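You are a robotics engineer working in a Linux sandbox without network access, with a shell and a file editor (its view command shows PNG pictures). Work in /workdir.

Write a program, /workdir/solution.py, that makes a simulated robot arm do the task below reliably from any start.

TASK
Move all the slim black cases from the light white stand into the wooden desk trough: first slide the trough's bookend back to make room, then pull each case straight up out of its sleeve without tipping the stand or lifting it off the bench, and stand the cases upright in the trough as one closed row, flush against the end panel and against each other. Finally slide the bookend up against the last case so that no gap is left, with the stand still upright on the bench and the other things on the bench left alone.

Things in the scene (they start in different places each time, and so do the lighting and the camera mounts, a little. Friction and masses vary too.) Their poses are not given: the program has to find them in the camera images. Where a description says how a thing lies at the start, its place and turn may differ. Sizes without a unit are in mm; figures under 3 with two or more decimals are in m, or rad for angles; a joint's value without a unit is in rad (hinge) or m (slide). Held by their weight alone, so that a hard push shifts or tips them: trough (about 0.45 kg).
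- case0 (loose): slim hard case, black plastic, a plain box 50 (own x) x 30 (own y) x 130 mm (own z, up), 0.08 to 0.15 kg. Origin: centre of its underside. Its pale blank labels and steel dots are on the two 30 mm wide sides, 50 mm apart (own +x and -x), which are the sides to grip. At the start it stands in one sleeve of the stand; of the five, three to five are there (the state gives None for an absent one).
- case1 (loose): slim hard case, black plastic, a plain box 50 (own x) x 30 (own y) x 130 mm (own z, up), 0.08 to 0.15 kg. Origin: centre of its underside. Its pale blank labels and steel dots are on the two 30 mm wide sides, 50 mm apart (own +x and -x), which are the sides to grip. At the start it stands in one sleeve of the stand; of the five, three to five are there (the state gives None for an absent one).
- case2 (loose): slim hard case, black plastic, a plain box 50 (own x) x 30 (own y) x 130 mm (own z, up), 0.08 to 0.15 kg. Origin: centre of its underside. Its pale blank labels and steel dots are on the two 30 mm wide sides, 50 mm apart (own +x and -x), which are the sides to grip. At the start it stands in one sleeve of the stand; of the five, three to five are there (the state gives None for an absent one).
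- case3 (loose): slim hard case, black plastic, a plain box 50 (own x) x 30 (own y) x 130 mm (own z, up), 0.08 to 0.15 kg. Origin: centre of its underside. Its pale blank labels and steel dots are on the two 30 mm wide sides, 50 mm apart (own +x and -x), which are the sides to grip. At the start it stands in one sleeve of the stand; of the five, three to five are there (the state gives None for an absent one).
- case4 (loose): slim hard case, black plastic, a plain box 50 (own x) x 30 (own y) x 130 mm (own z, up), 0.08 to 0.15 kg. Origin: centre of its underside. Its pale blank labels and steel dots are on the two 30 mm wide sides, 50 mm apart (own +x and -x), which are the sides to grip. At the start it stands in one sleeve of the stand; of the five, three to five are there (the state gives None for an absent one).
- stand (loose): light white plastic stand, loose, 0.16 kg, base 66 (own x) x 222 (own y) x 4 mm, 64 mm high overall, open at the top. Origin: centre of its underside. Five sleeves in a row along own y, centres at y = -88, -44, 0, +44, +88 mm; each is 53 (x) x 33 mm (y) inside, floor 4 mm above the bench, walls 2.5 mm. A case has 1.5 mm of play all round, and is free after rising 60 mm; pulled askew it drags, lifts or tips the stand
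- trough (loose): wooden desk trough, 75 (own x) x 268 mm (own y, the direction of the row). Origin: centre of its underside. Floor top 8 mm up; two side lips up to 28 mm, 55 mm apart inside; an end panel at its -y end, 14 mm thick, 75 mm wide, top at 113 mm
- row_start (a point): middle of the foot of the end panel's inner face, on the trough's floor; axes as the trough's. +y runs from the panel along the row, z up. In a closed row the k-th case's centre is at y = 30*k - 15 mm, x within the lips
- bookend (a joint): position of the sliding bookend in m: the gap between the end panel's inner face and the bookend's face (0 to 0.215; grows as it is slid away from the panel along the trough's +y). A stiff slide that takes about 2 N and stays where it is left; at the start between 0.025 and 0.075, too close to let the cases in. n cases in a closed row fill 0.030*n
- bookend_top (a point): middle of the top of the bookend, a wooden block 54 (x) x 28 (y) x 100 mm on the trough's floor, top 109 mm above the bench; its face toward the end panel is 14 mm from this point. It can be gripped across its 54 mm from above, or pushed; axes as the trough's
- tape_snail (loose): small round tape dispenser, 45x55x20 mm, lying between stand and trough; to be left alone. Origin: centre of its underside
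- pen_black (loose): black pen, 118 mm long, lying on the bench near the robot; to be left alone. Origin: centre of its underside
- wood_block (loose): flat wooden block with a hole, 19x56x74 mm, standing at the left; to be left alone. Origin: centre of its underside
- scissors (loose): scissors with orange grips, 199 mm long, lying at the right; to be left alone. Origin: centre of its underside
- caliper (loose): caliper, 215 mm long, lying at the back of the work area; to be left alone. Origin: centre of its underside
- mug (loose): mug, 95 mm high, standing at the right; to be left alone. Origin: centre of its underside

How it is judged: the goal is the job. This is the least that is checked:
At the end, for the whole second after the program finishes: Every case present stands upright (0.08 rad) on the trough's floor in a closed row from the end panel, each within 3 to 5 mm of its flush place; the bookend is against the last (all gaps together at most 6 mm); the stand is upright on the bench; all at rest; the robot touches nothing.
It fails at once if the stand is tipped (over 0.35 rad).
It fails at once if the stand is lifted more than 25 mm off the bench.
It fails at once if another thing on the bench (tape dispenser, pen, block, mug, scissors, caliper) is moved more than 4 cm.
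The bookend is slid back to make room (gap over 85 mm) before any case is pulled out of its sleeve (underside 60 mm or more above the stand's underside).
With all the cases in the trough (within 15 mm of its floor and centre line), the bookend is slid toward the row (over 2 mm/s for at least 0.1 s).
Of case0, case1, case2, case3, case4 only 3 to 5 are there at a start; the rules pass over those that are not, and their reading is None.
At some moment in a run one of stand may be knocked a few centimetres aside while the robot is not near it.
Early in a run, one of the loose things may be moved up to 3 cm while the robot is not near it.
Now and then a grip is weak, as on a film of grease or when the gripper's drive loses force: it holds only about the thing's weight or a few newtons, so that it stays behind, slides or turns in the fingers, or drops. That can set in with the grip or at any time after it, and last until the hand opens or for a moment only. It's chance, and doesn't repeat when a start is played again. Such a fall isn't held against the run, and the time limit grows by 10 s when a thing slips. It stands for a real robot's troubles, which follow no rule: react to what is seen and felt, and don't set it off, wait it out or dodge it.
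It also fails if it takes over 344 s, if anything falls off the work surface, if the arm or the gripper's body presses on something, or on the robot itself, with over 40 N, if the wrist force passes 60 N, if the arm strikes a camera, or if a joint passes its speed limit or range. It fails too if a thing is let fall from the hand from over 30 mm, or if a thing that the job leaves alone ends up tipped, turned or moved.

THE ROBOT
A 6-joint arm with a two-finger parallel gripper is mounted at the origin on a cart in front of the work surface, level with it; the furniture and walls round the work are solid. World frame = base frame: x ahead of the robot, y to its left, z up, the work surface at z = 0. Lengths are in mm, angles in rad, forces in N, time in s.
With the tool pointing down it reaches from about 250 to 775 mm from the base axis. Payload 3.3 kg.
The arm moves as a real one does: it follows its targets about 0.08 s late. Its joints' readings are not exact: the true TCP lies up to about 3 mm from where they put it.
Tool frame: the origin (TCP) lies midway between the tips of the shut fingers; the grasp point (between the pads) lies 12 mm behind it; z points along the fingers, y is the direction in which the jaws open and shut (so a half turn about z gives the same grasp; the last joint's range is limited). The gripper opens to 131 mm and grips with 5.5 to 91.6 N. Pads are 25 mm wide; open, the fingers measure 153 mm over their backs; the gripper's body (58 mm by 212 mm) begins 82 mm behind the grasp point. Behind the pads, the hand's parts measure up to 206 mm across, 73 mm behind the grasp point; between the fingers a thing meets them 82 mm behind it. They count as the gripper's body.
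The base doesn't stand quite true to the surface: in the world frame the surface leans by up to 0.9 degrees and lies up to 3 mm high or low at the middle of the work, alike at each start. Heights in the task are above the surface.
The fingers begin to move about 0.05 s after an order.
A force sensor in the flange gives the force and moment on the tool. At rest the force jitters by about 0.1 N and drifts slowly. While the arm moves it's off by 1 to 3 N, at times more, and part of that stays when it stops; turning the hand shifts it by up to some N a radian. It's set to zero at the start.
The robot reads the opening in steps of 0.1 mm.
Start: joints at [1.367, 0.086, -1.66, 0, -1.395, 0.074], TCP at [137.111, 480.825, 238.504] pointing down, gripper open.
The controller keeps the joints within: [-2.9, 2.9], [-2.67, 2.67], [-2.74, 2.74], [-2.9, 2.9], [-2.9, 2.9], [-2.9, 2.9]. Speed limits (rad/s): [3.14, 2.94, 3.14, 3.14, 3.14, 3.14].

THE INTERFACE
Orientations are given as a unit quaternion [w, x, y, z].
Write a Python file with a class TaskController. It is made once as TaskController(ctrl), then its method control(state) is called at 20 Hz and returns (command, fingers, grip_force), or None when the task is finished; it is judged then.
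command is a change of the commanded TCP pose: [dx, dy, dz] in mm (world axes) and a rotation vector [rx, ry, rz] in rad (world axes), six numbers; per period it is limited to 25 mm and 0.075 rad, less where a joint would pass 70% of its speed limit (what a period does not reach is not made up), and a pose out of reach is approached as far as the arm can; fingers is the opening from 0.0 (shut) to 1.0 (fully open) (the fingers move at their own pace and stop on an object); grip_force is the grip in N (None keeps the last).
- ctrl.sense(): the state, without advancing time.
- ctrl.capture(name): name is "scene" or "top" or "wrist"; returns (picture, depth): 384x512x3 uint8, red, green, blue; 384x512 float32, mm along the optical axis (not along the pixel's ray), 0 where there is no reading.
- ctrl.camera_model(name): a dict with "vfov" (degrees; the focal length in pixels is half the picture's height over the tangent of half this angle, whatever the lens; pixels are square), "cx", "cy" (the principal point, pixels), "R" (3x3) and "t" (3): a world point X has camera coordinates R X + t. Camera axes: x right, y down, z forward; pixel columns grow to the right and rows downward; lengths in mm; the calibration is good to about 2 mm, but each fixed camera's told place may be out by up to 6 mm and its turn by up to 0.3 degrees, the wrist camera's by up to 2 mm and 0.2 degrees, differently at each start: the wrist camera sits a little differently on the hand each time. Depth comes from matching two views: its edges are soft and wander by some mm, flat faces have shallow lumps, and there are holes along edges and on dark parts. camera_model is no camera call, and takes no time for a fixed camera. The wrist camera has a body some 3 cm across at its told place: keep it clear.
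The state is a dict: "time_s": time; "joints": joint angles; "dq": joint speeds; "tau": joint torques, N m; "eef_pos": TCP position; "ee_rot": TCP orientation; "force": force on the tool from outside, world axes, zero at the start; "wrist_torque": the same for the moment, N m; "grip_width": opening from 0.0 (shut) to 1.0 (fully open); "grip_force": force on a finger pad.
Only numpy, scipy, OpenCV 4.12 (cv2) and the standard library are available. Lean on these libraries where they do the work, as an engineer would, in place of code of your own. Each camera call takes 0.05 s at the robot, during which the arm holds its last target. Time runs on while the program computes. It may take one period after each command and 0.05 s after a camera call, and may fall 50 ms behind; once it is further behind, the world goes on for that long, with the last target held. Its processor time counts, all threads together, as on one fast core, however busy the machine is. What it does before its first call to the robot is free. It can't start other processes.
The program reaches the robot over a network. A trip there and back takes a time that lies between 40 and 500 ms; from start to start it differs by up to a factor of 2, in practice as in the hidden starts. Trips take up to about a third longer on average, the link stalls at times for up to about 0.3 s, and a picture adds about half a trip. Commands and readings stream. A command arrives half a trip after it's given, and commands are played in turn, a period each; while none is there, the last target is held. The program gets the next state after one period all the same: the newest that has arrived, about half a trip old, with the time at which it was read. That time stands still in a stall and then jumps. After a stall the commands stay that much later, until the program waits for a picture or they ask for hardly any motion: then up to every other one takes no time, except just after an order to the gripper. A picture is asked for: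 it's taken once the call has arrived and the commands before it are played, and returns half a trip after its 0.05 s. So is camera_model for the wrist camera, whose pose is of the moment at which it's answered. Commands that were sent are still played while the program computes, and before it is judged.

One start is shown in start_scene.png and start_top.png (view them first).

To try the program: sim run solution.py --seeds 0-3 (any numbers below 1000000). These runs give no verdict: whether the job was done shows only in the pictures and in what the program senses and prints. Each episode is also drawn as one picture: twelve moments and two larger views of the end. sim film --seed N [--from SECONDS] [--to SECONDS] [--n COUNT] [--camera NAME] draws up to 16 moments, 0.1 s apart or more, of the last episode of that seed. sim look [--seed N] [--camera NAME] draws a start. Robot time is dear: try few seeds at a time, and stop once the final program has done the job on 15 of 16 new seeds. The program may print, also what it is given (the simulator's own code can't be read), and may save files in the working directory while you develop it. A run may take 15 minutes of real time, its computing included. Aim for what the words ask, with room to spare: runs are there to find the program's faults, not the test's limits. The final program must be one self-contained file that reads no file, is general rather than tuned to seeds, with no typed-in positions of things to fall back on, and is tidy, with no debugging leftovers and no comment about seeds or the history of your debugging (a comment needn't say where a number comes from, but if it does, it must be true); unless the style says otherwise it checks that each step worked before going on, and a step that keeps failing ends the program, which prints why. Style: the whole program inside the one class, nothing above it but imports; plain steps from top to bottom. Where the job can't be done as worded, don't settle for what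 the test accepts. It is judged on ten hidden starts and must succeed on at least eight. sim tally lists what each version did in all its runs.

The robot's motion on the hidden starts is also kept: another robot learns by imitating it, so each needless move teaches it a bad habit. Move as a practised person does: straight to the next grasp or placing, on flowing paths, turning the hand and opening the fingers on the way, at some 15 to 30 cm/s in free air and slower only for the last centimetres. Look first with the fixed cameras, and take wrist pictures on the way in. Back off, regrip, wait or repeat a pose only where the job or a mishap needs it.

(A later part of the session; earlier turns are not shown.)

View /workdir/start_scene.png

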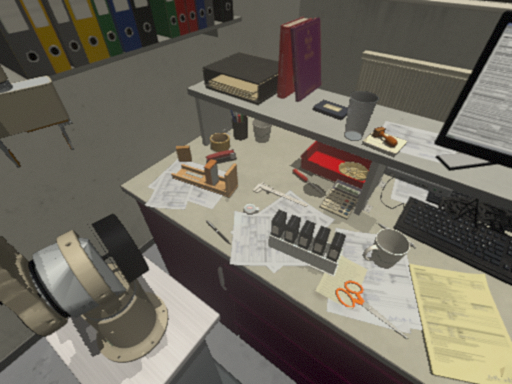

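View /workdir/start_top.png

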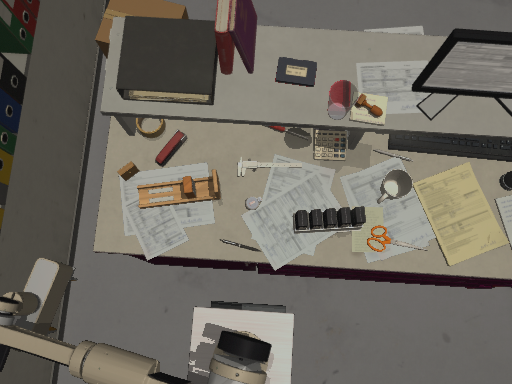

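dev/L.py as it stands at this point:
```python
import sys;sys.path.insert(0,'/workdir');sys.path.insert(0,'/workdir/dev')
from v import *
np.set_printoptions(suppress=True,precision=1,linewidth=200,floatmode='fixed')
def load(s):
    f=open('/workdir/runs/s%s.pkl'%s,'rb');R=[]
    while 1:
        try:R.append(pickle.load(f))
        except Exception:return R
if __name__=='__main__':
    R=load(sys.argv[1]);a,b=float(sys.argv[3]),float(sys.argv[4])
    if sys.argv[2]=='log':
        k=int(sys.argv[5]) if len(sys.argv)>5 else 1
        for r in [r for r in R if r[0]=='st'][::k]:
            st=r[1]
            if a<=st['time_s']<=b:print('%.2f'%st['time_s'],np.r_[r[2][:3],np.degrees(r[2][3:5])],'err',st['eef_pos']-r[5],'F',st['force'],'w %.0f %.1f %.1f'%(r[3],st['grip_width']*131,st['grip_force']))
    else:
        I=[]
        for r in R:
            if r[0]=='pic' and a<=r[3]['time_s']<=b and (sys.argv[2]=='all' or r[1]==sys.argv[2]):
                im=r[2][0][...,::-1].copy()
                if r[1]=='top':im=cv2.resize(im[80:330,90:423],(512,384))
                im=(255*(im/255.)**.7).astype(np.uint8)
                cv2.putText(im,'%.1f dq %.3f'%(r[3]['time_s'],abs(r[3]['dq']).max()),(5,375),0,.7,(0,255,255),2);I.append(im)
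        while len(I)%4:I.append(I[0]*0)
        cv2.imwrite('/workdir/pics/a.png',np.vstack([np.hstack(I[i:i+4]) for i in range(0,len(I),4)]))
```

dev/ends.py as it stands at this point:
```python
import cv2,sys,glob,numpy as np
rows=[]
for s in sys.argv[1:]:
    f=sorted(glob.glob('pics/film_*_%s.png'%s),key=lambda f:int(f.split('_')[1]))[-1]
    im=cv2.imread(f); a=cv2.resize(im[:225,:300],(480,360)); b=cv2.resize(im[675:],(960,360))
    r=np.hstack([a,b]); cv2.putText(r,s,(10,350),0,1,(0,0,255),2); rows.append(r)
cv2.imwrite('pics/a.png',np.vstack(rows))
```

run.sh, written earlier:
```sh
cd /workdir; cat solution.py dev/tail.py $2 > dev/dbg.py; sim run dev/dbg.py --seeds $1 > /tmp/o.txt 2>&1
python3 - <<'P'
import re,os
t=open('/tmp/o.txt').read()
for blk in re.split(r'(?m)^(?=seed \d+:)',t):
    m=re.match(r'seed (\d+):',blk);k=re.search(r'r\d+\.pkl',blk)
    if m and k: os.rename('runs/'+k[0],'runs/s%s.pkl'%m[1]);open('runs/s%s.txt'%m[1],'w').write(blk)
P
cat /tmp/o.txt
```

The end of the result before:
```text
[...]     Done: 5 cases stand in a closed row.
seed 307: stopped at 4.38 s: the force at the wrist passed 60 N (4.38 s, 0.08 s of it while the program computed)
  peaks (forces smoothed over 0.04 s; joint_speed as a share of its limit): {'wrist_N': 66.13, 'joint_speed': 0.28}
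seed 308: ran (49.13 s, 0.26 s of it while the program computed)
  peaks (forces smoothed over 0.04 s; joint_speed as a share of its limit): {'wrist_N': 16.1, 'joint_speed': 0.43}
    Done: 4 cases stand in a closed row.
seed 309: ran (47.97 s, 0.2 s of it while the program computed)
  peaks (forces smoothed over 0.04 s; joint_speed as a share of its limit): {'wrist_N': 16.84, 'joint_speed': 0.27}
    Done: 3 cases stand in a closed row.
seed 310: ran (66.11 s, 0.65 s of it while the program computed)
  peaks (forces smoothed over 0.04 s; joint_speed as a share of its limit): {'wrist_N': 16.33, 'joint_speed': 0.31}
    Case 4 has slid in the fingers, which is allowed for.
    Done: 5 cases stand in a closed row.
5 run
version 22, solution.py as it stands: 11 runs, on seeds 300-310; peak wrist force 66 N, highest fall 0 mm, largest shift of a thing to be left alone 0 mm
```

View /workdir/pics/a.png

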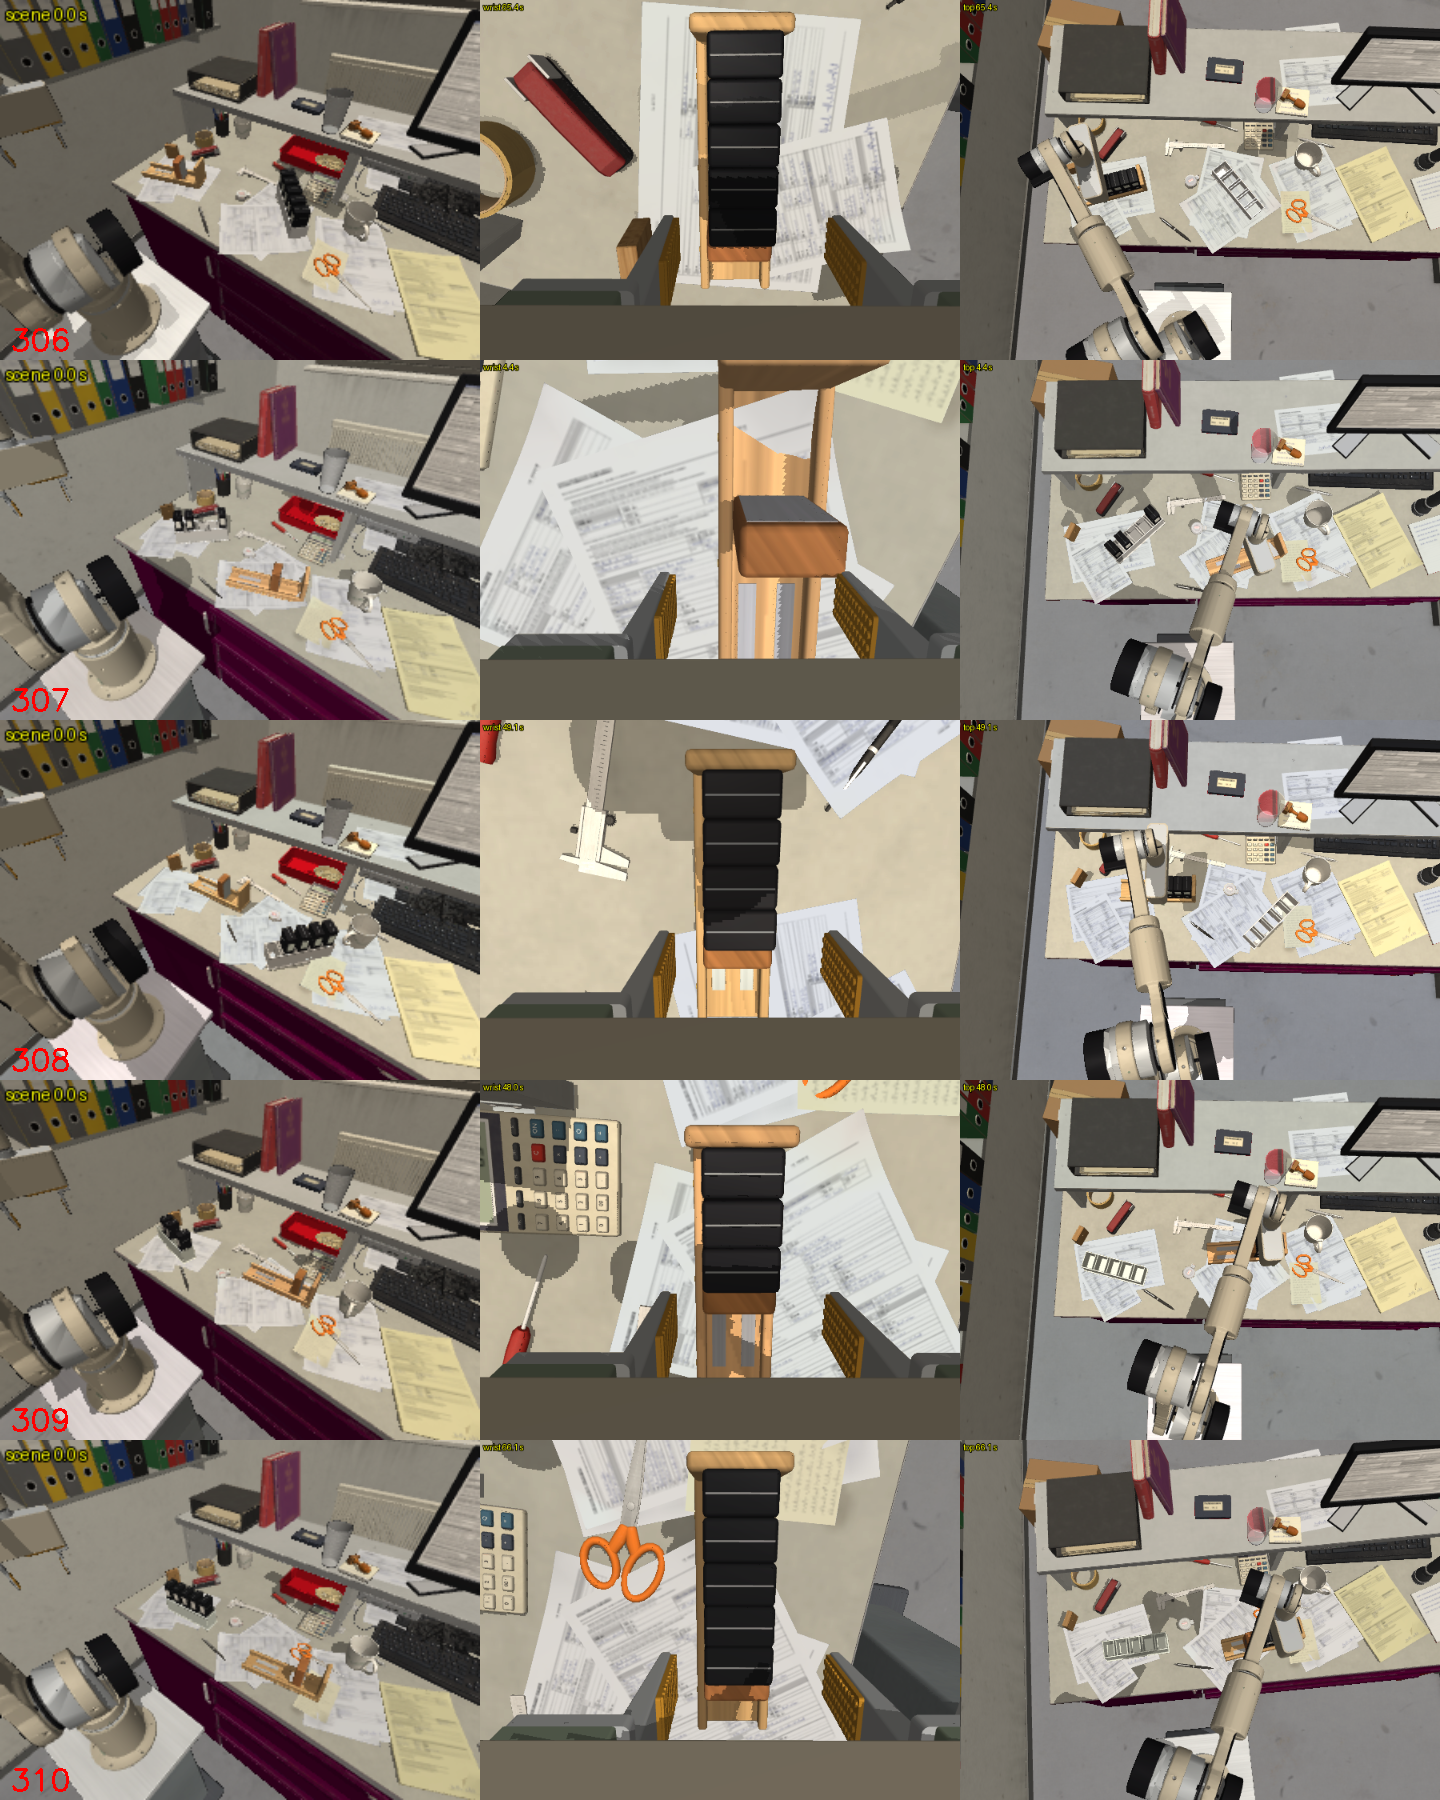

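```bash
cd /workdir; sim film --seed 307 --from 2.0 --to 4.4 --n 16 --camera wrist; (cat /tmp/stop.py; echo TSTOP=3.6) > /tmp/y.py; bash dev/run.sh 307 /tmp/y.py | cut -c1-200;  python3 dev/L.py 307 all 0 6; python3 dev/L.py 307 log 2.4 4.5 2
```

View /workdir/pics/a.png

```text
picture: /workdir/pics/part_2_307.png
seed 307: ran (5.03 s, 0.09 s of it while the program computed)
  peaks (forces smoothed over 0.04 s; joint_speed as a share of its limit): {'wrist_N': 2.28, 'joint_speed': 0.28}
  printed:
    LOG r26137931810.pkl
    0.00   find_stand [526.85 193.21   0.    44.04   0.     0.  ] [1 0 0 1 1] [67ms]
    0.00 > look_at_trough
    3.58   find_bookend 71.68 [4ms]
    3.58 < look_at_trough [ 482.26 -288.12   -0.     17.87   -0.     -0.  ] gap 71.68 shelf 672 shift [-5.42 -7.41] lean [-0.25 -0.01]
    3.58 > slide_bookend
seed 307 drawn, picture: /workdir/pics/film_94_307.png
1 run
2.46 [385.3 -40.5 196.3  53.1   0.0] err [-30.4  60.4   6.5] F [ 1.6 -2.7  0.2] w 80 80.0 0.0
2.56 [397.7 -66.5 194.3  47.6   0.0] err [-30.4  60.5   6.6] F [ 0.4 -2.1 -1.4] w 80 80.0 0.0
2.66 [410.1 -92.6 192.2  42.0   0.0] err [-30.4  60.7   6.7] F [ 1.5 -2.4  0.1] w 80 80.0 0.0
2.76 [ 422.5 -118.6  190.1   36.5    0.0] err [-30.4  60.8   6.8] F [ 1.3 -2.3 -1.9] w 80 80.0 0.0
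2.86 [ 434.9 -144.7  188.0   30.9    0.0] err [-30.3  61.0   6.9] F [ 1.6 -1.2  0.7] w 80 80.0 0.0
2.96 [ 447.3 -170.7  185.9   25.4    0.0] err [-30.3  61.1   7.0] F [ 2.7 -1.7 -0.4] w 80 80.0 0.0
3.06 [ 458.5 -194.2  184.0   20.4    0.0] err [-29.0  58.7   6.9] F [ 1.8 -2.5 -1.3] w 80 80.0 0.0
3.16 [ 464.7 -207.2  183.0   17.6    0.0] err [-22.7  45.8   6.0] F [ 2.7 -3.3 -1.7] w 80 80.0 0.0
3.26 [ 466.0 -209.8  182.8   17.0    0.0] err [-12.0  23.7   4.2] F [ 0.6 -4.1  1.5] w 80 80.0 0.0
3.36 [ 466.7 -209.7  185.4   17.0    0.1] err [-3.5  6.5  2.6] F [ 0.6 -4.0 -0.4] w 80 80.0 0.0
```

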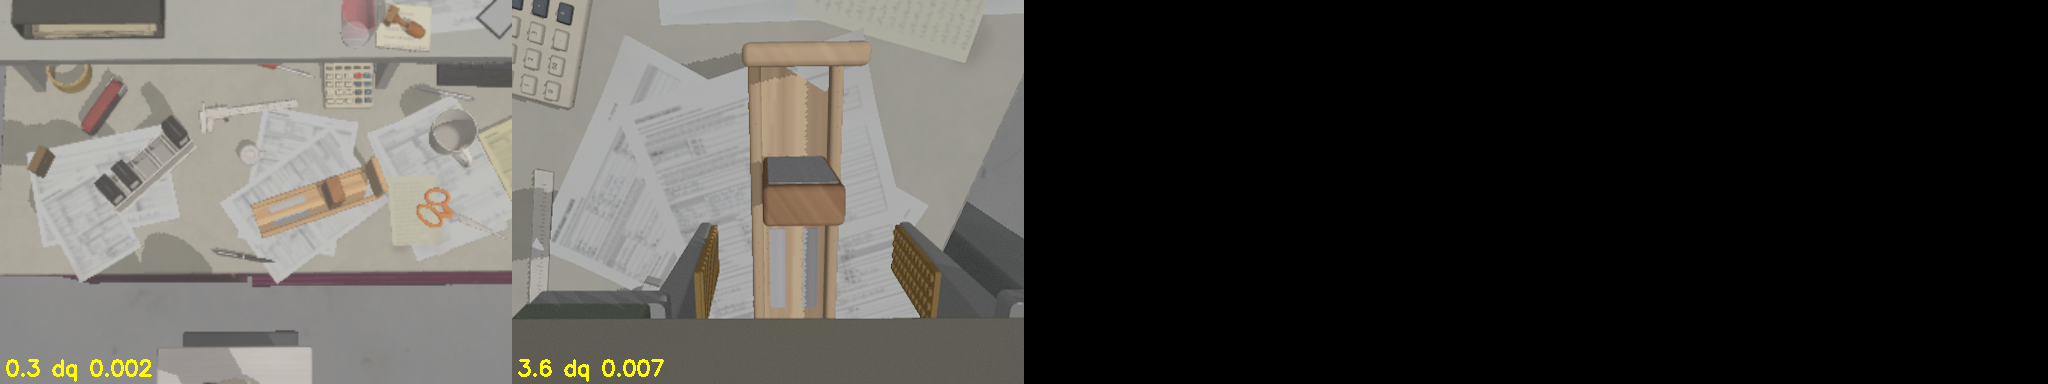

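View /workdir/pics/part_2_307.png

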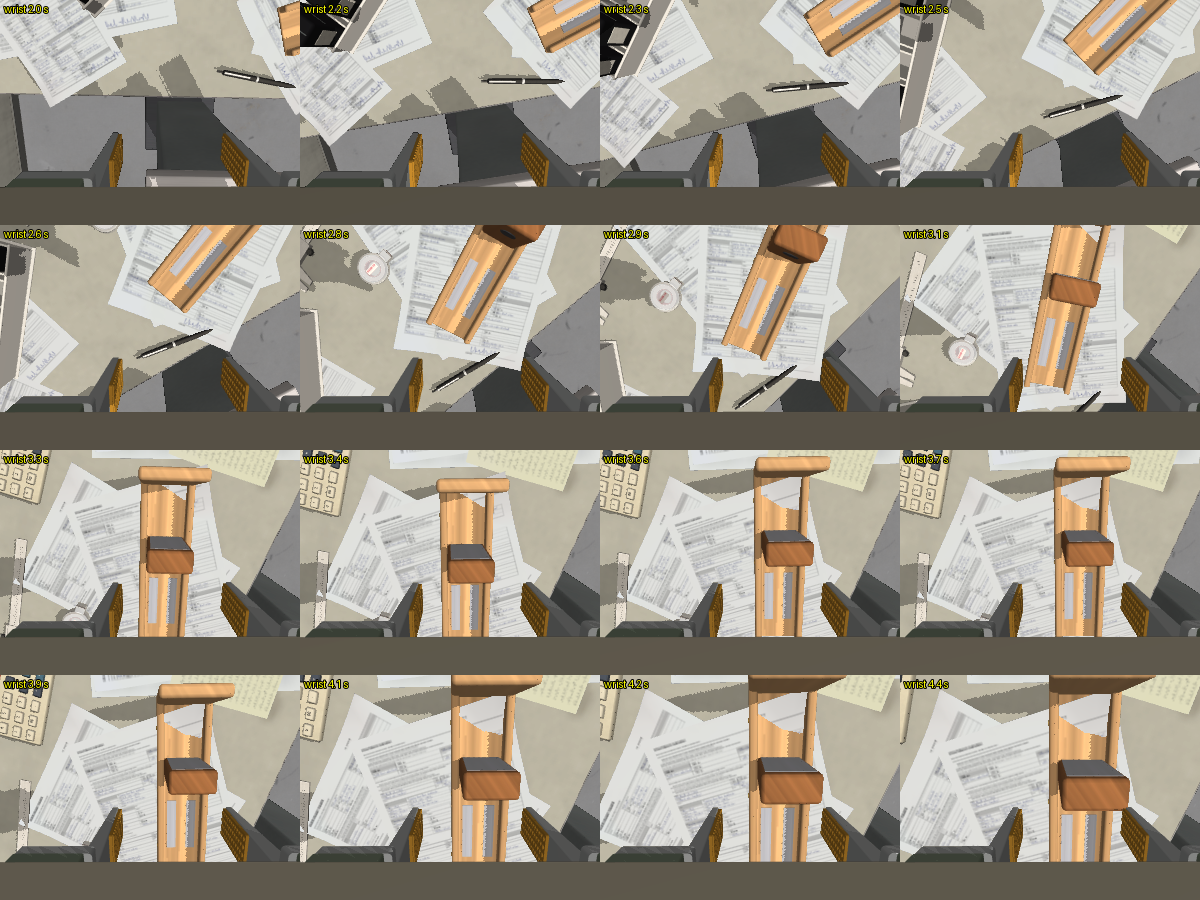

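```bash
cd /workdir; sim run solution.py --seeds 311-315 | grep -v "drawn\|printed"; sim tally | tail -3; python3 dev/ends.py 311 312 313 314 315
```

View /workdir/pics/a.png

```text
seed 311: ran (50.2 s, 0.28 s of it while the program computed)
  peaks (forces smoothed over 0.04 s; joint_speed as a share of its limit): {'wrist_N': 17.3, 'joint_speed': 0.45}
    Done: 4 cases stand in a closed row.
seed 312: ran (51.18 s, 0.33 s of it while the program computed)
  peaks (forces smoothed over 0.04 s; joint_speed as a share of its limit): {'wrist_N': 15.89, 'joint_speed': 0.28}
    Done: 4 cases stand in a closed row.
seed 313: ran (42.03 s, 0.22 s of it while the program computed)
  peaks (forces smoothed over 0.04 s; joint_speed as a share of its limit): {'wrist_N': 18.16, 'joint_speed': 0.3}
    Done: 3 cases stand in a closed row.
seed 314: ran (61.44 s, 0.35 s of it while the program computed)
  peaks (forces smoothed over 0.04 s; joint_speed as a share of its limit): {'wrist_N': 17.31, 'joint_speed': 0.3}
    Done: 5 cases stand in a closed row.
seed 315: ran (40.33 s, 0.18 s of it while the program computed)
  peaks (forces smoothed over 0.04 s; joint_speed as a share of its limit): {'wrist_N': 19.42, 'joint_speed': 0.27}
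    Done: 3 cases stand in a closed row.
5 run
version 21, dev/dbg.py: 2 runs, on seeds 214-215; peak wrist force 16 N, highest fall 0 mm, largest shift of a thing to be left alone 0 mm
version 22, solution.py as it stands: 16 runs, on seeds 300-315; peak wrist force 66 N, highest fall 0 mm, largest shift of a thing to be left alone 39 mm
version 23, dev/dbg.py: 1 runs, on seeds 307; peak wrist force 2 N, highest fall 0 mm, largest shift of a thing to be left alone 0 mm
```

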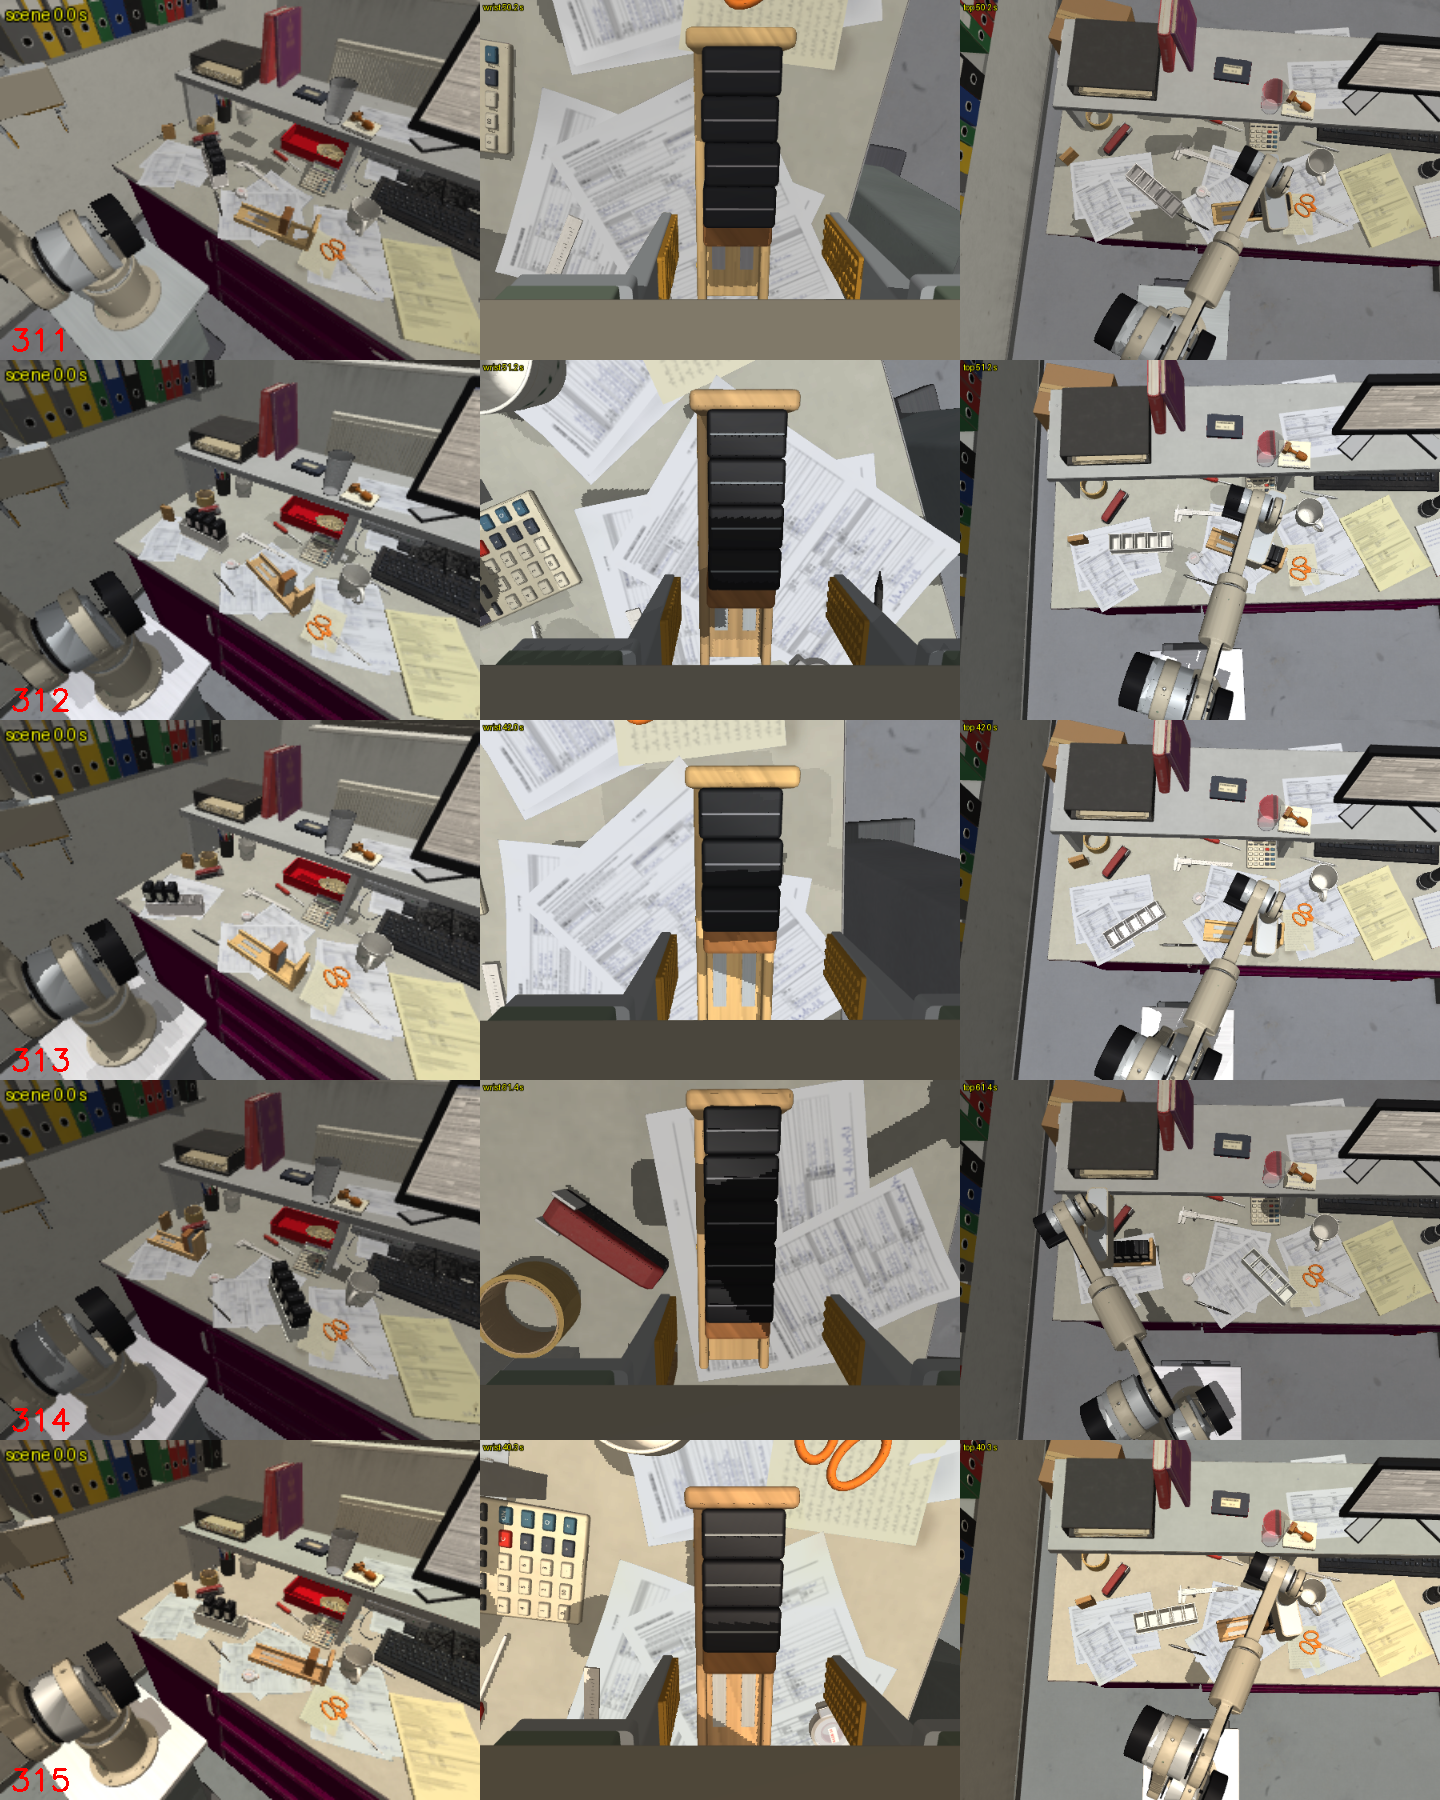

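```bash
cd /workdir; sim film --seed 311 --from 0 --to 50 --n 16 --camera top
```

View /workdir/pics/part_3_311.png

```text
picture: /workdir/pics/part_3_311.png
```

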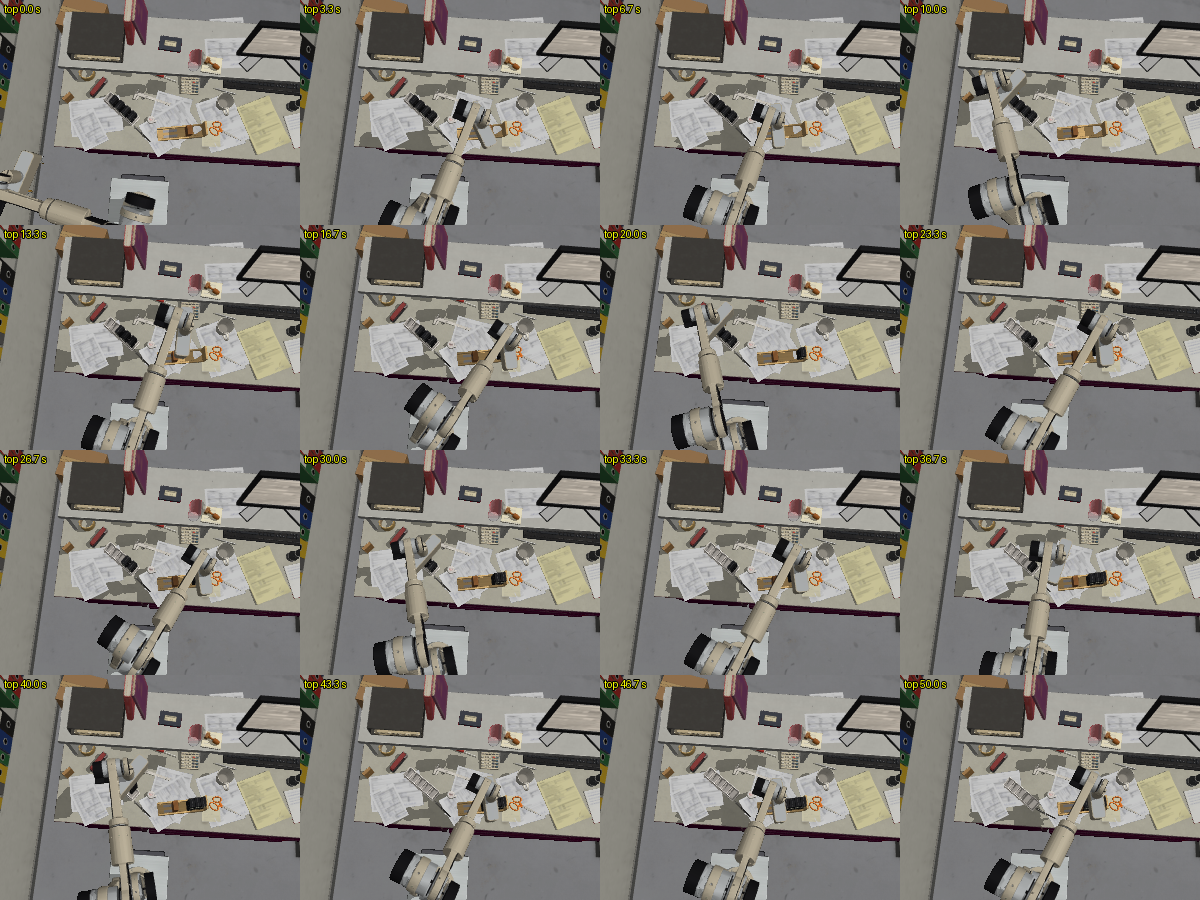

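```bash
cd /workdir; for s in 311 312 313 314 315; do sim film --seed $s --from 0 --to 0.1 --n 1 --camera top; done; sim film --seed 311 --from 46.7 --to 50 --n 4 --camera top; python3 -c "
import cv2,glob
for f in sorted(glob.glob('pics/part_*_31?.png')): print(f,cv2.imread(f).shape)"
```

```text
picture: /workdir/pics/part_4_311.png
picture: /workdir/pics/part_5_312.png
picture: /workdir/pics/part_6_313.png
picture: /workdir/pics/part_7_314.png
picture: /workdir/pics/part_8_315.png
picture: /workdir/pics/part_9_311.png
pics/part_3_311.png (900, 1200, 3)
pics/part_4_311.png (450, 1200, 3)
pics/part_5_312.png (450, 1200, 3)
pics/part_6_313.png (450, 1200, 3)
pics/part_7_314.png (450, 1200, 3)
pics/part_8_315.png (450, 1200, 3)
pics/part_9_311.png (900, 1200, 3)
```

```bash
cd /workdir; python3 -c "
import cv2,glob,numpy as np
rows=[]
for k,s in enumerate(range(311,316)):
    a=cv2.imread('pics/part_%d_%d.png'%(4+k,s))[:,:600]
    f=sorted(glob.glob('pics/film_*_%s.png'%s),key=lambda f:int(f.split('_')[1]))[-1]; b=cv2.imread(f)[675:,600:]
    d=cv2.absdiff(a,b)*2
    rows.append(cv2.resize(np.hstack([x[140:330,100:520] for x in (a,b,d)]),None,fx=1.6,fy=1.6))
cv2.imwrite('pics/a.png',np.vstack(rows))"
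```

View /workdir/pics/a.png

View /workdir/pics/part_9_311.png

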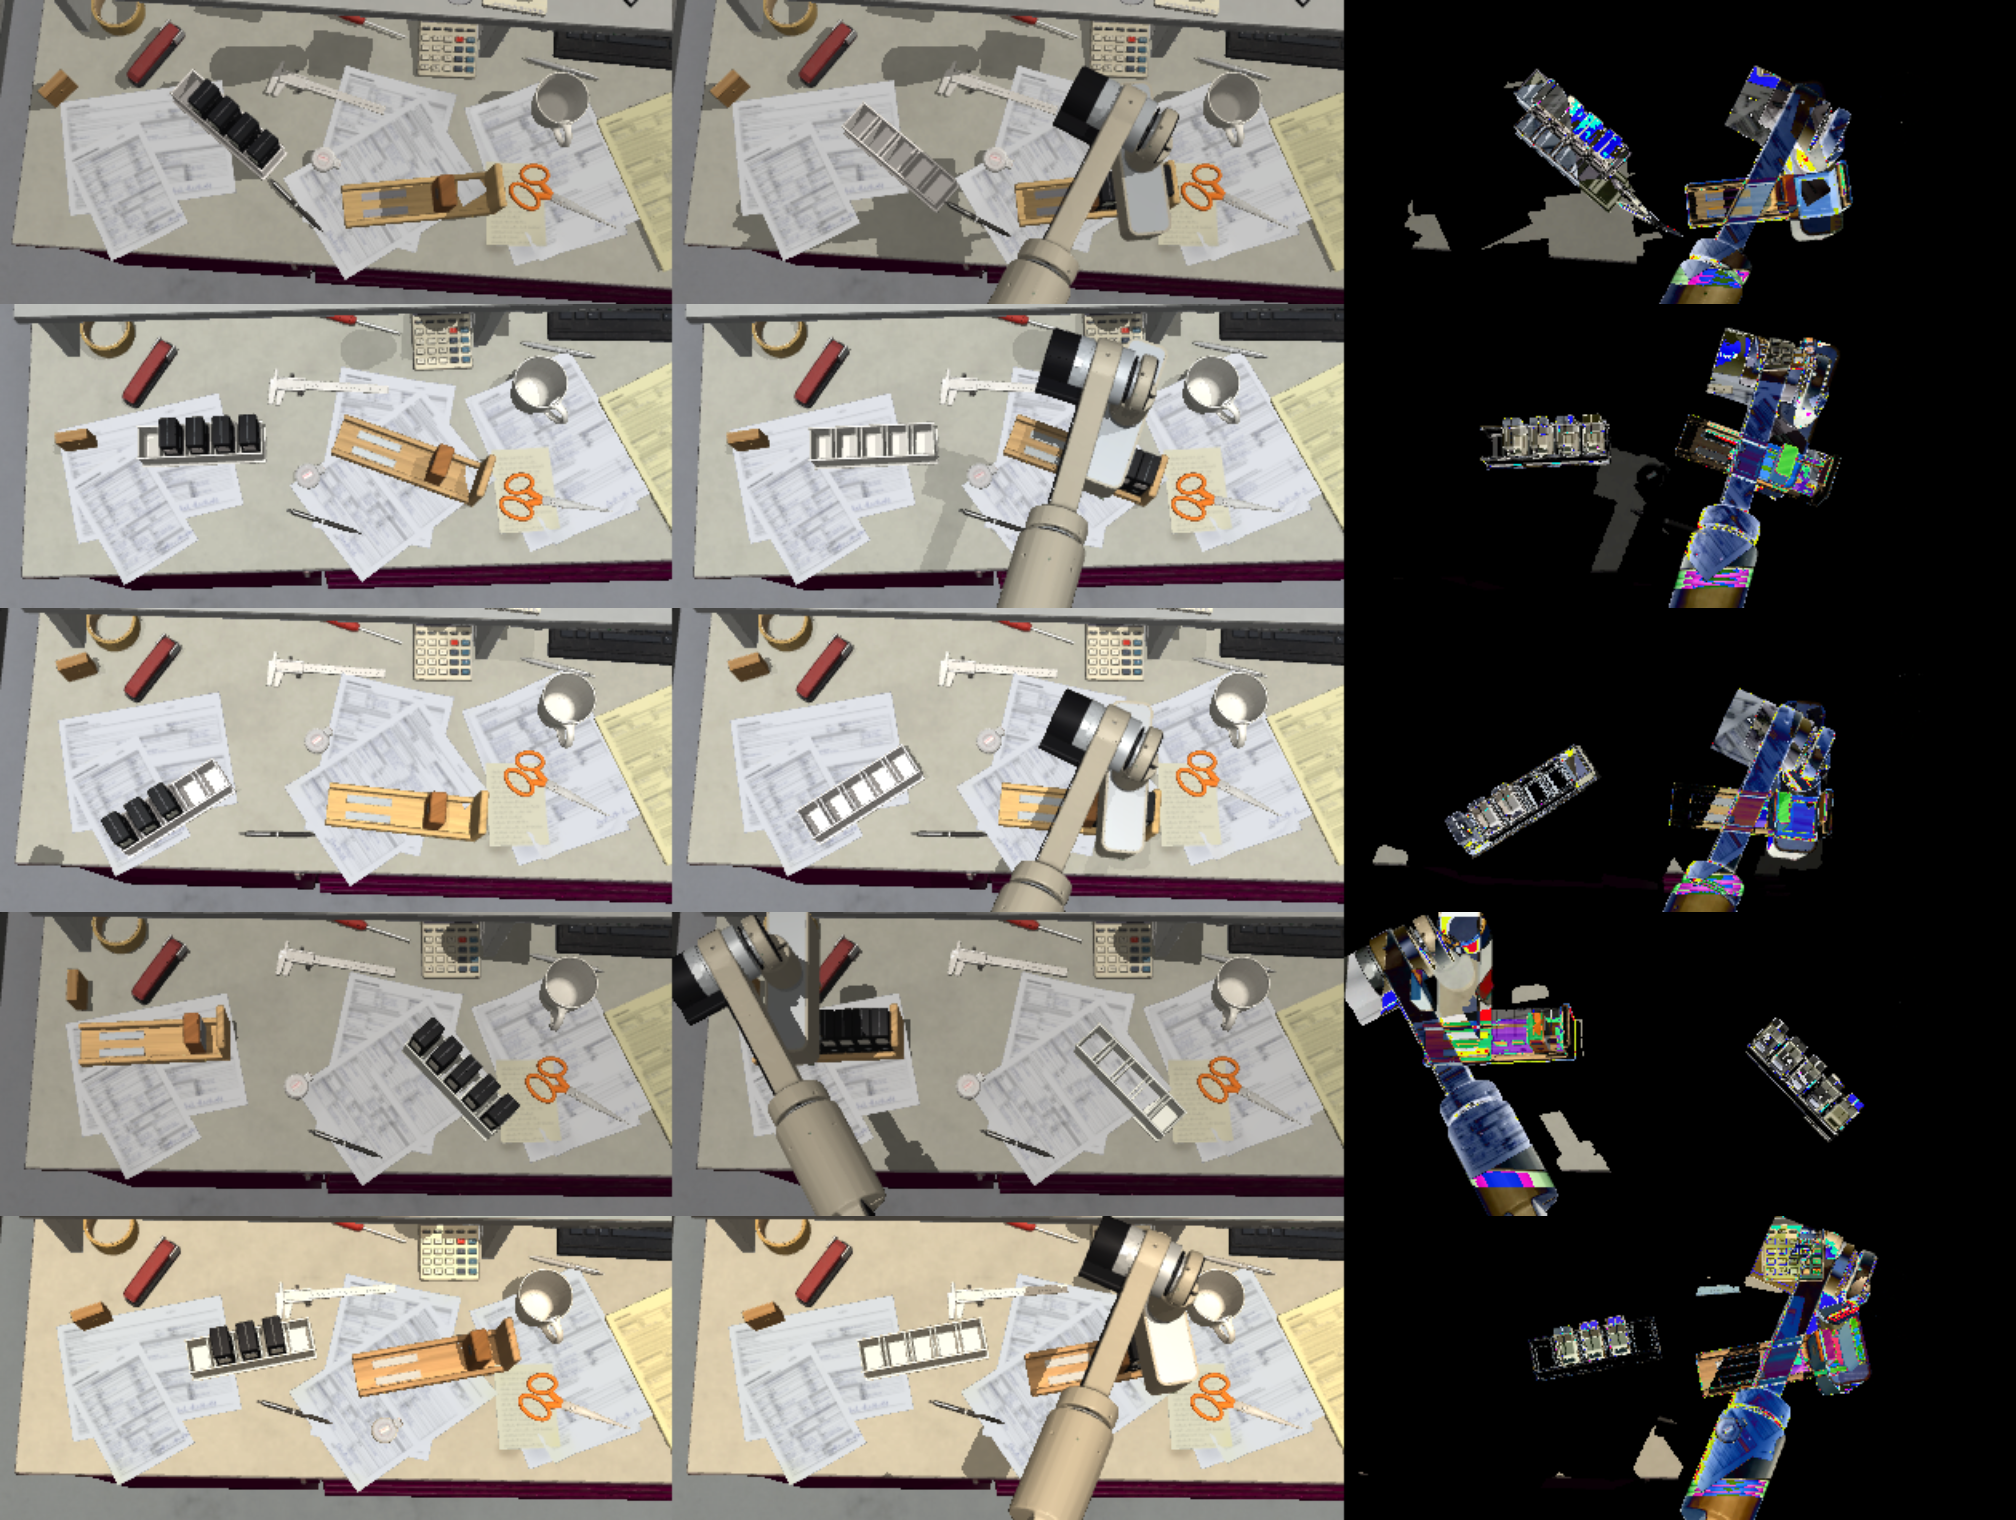

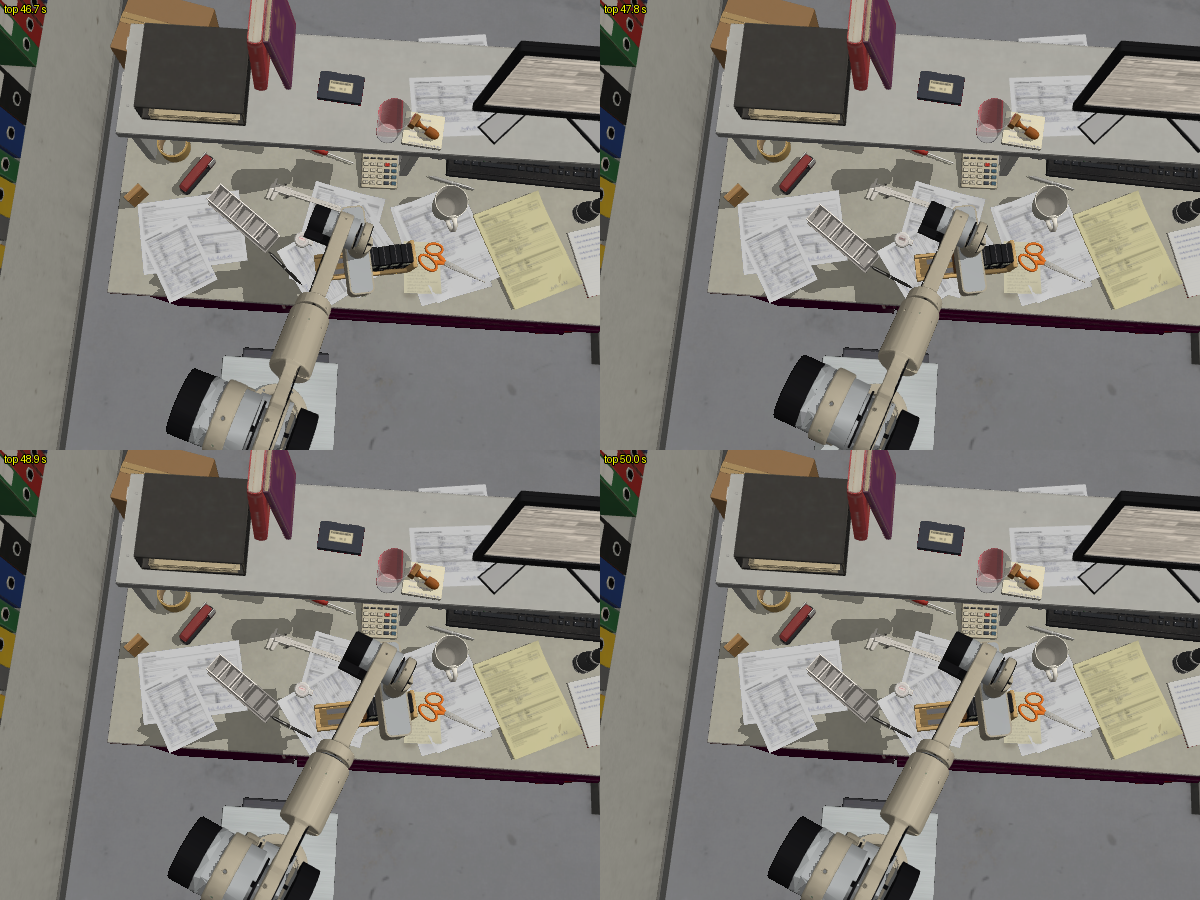

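```bash
cd /workdir; sim film --seed 314 --from 0 --to 61.4 --n 4 --camera scene; head -12 solution.py; grep -n "seed\|debug\|open(\|pickle" solution.py | grep -v "self.open\|_open"; awk 'length>110' solution.py | wc -l; python3 - <<'P'
import ast,re
s=open('/workdir/solution.py').read();t=ast.parse(s)
print([type(n).__name__ for n in t.body])
for f in ast.walk(t):
    if isinstance(f,ast.FunctionDef) and len(re.findall(r'\b'+f.name+r'\b',s))<2: print('unused',f.name)
P
sim tally | grep "as it stands"
```

View /workdir/pics/part_10_314.png

```text
picture: /workdir/pics/part_10_314.png
import warnings
from collections import deque
from itertools import product

import cv2
import numpy as np
from scipy import ndimage
from scipy.optimize import least_squares
from scipy.spatial import cKDTree
from scipy.spatial.transform import Rotation


0
['Import', 'ImportFrom', 'ImportFrom', 'Import', 'Import', 'ImportFrom', 'ImportFrom', 'ImportFrom', 'ImportFrom', 'ClassDef']
unused __init__
unused control
version 22, solution.py as it stands: 16 runs, on seeds 300-315; peak wrist force 66 N, highest fall 0 mm, largest shift of a thing to be left alone 39 mm
```

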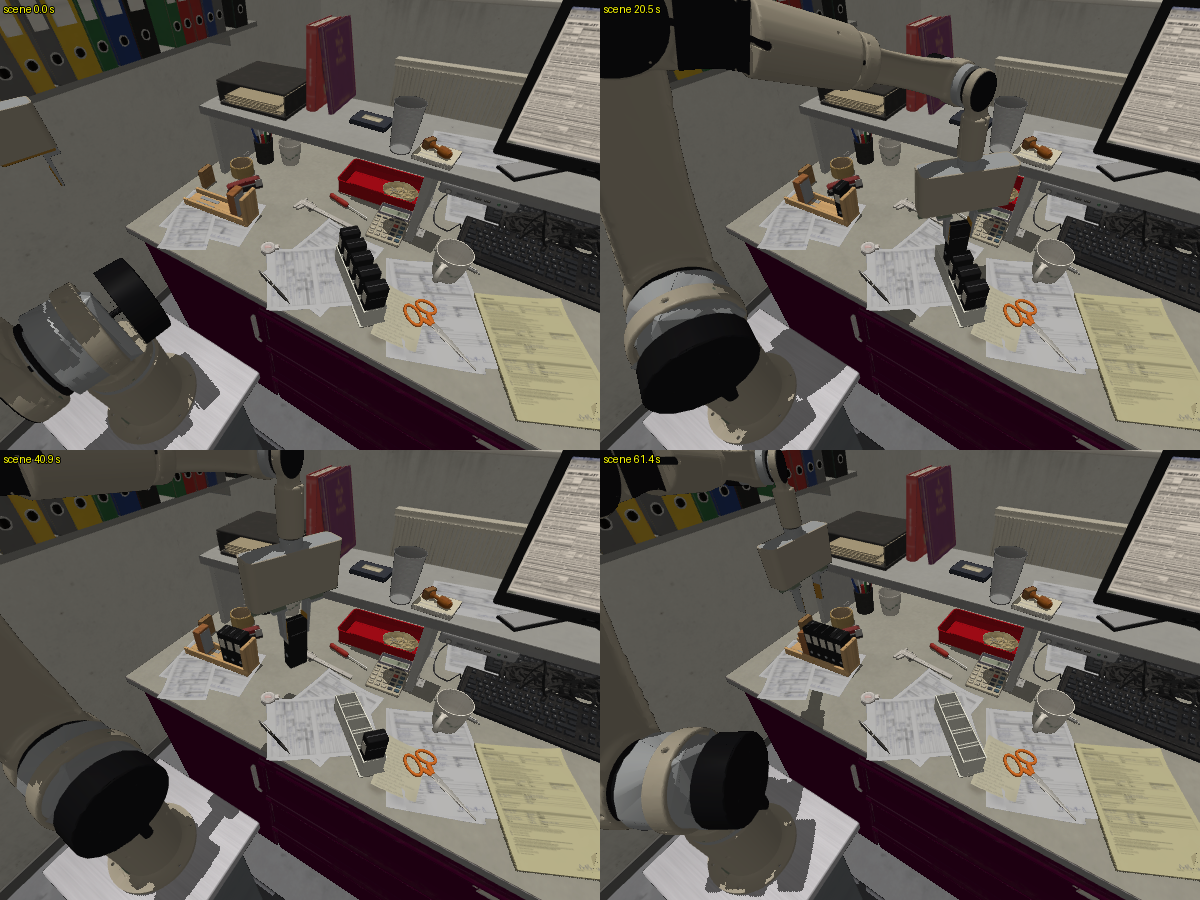

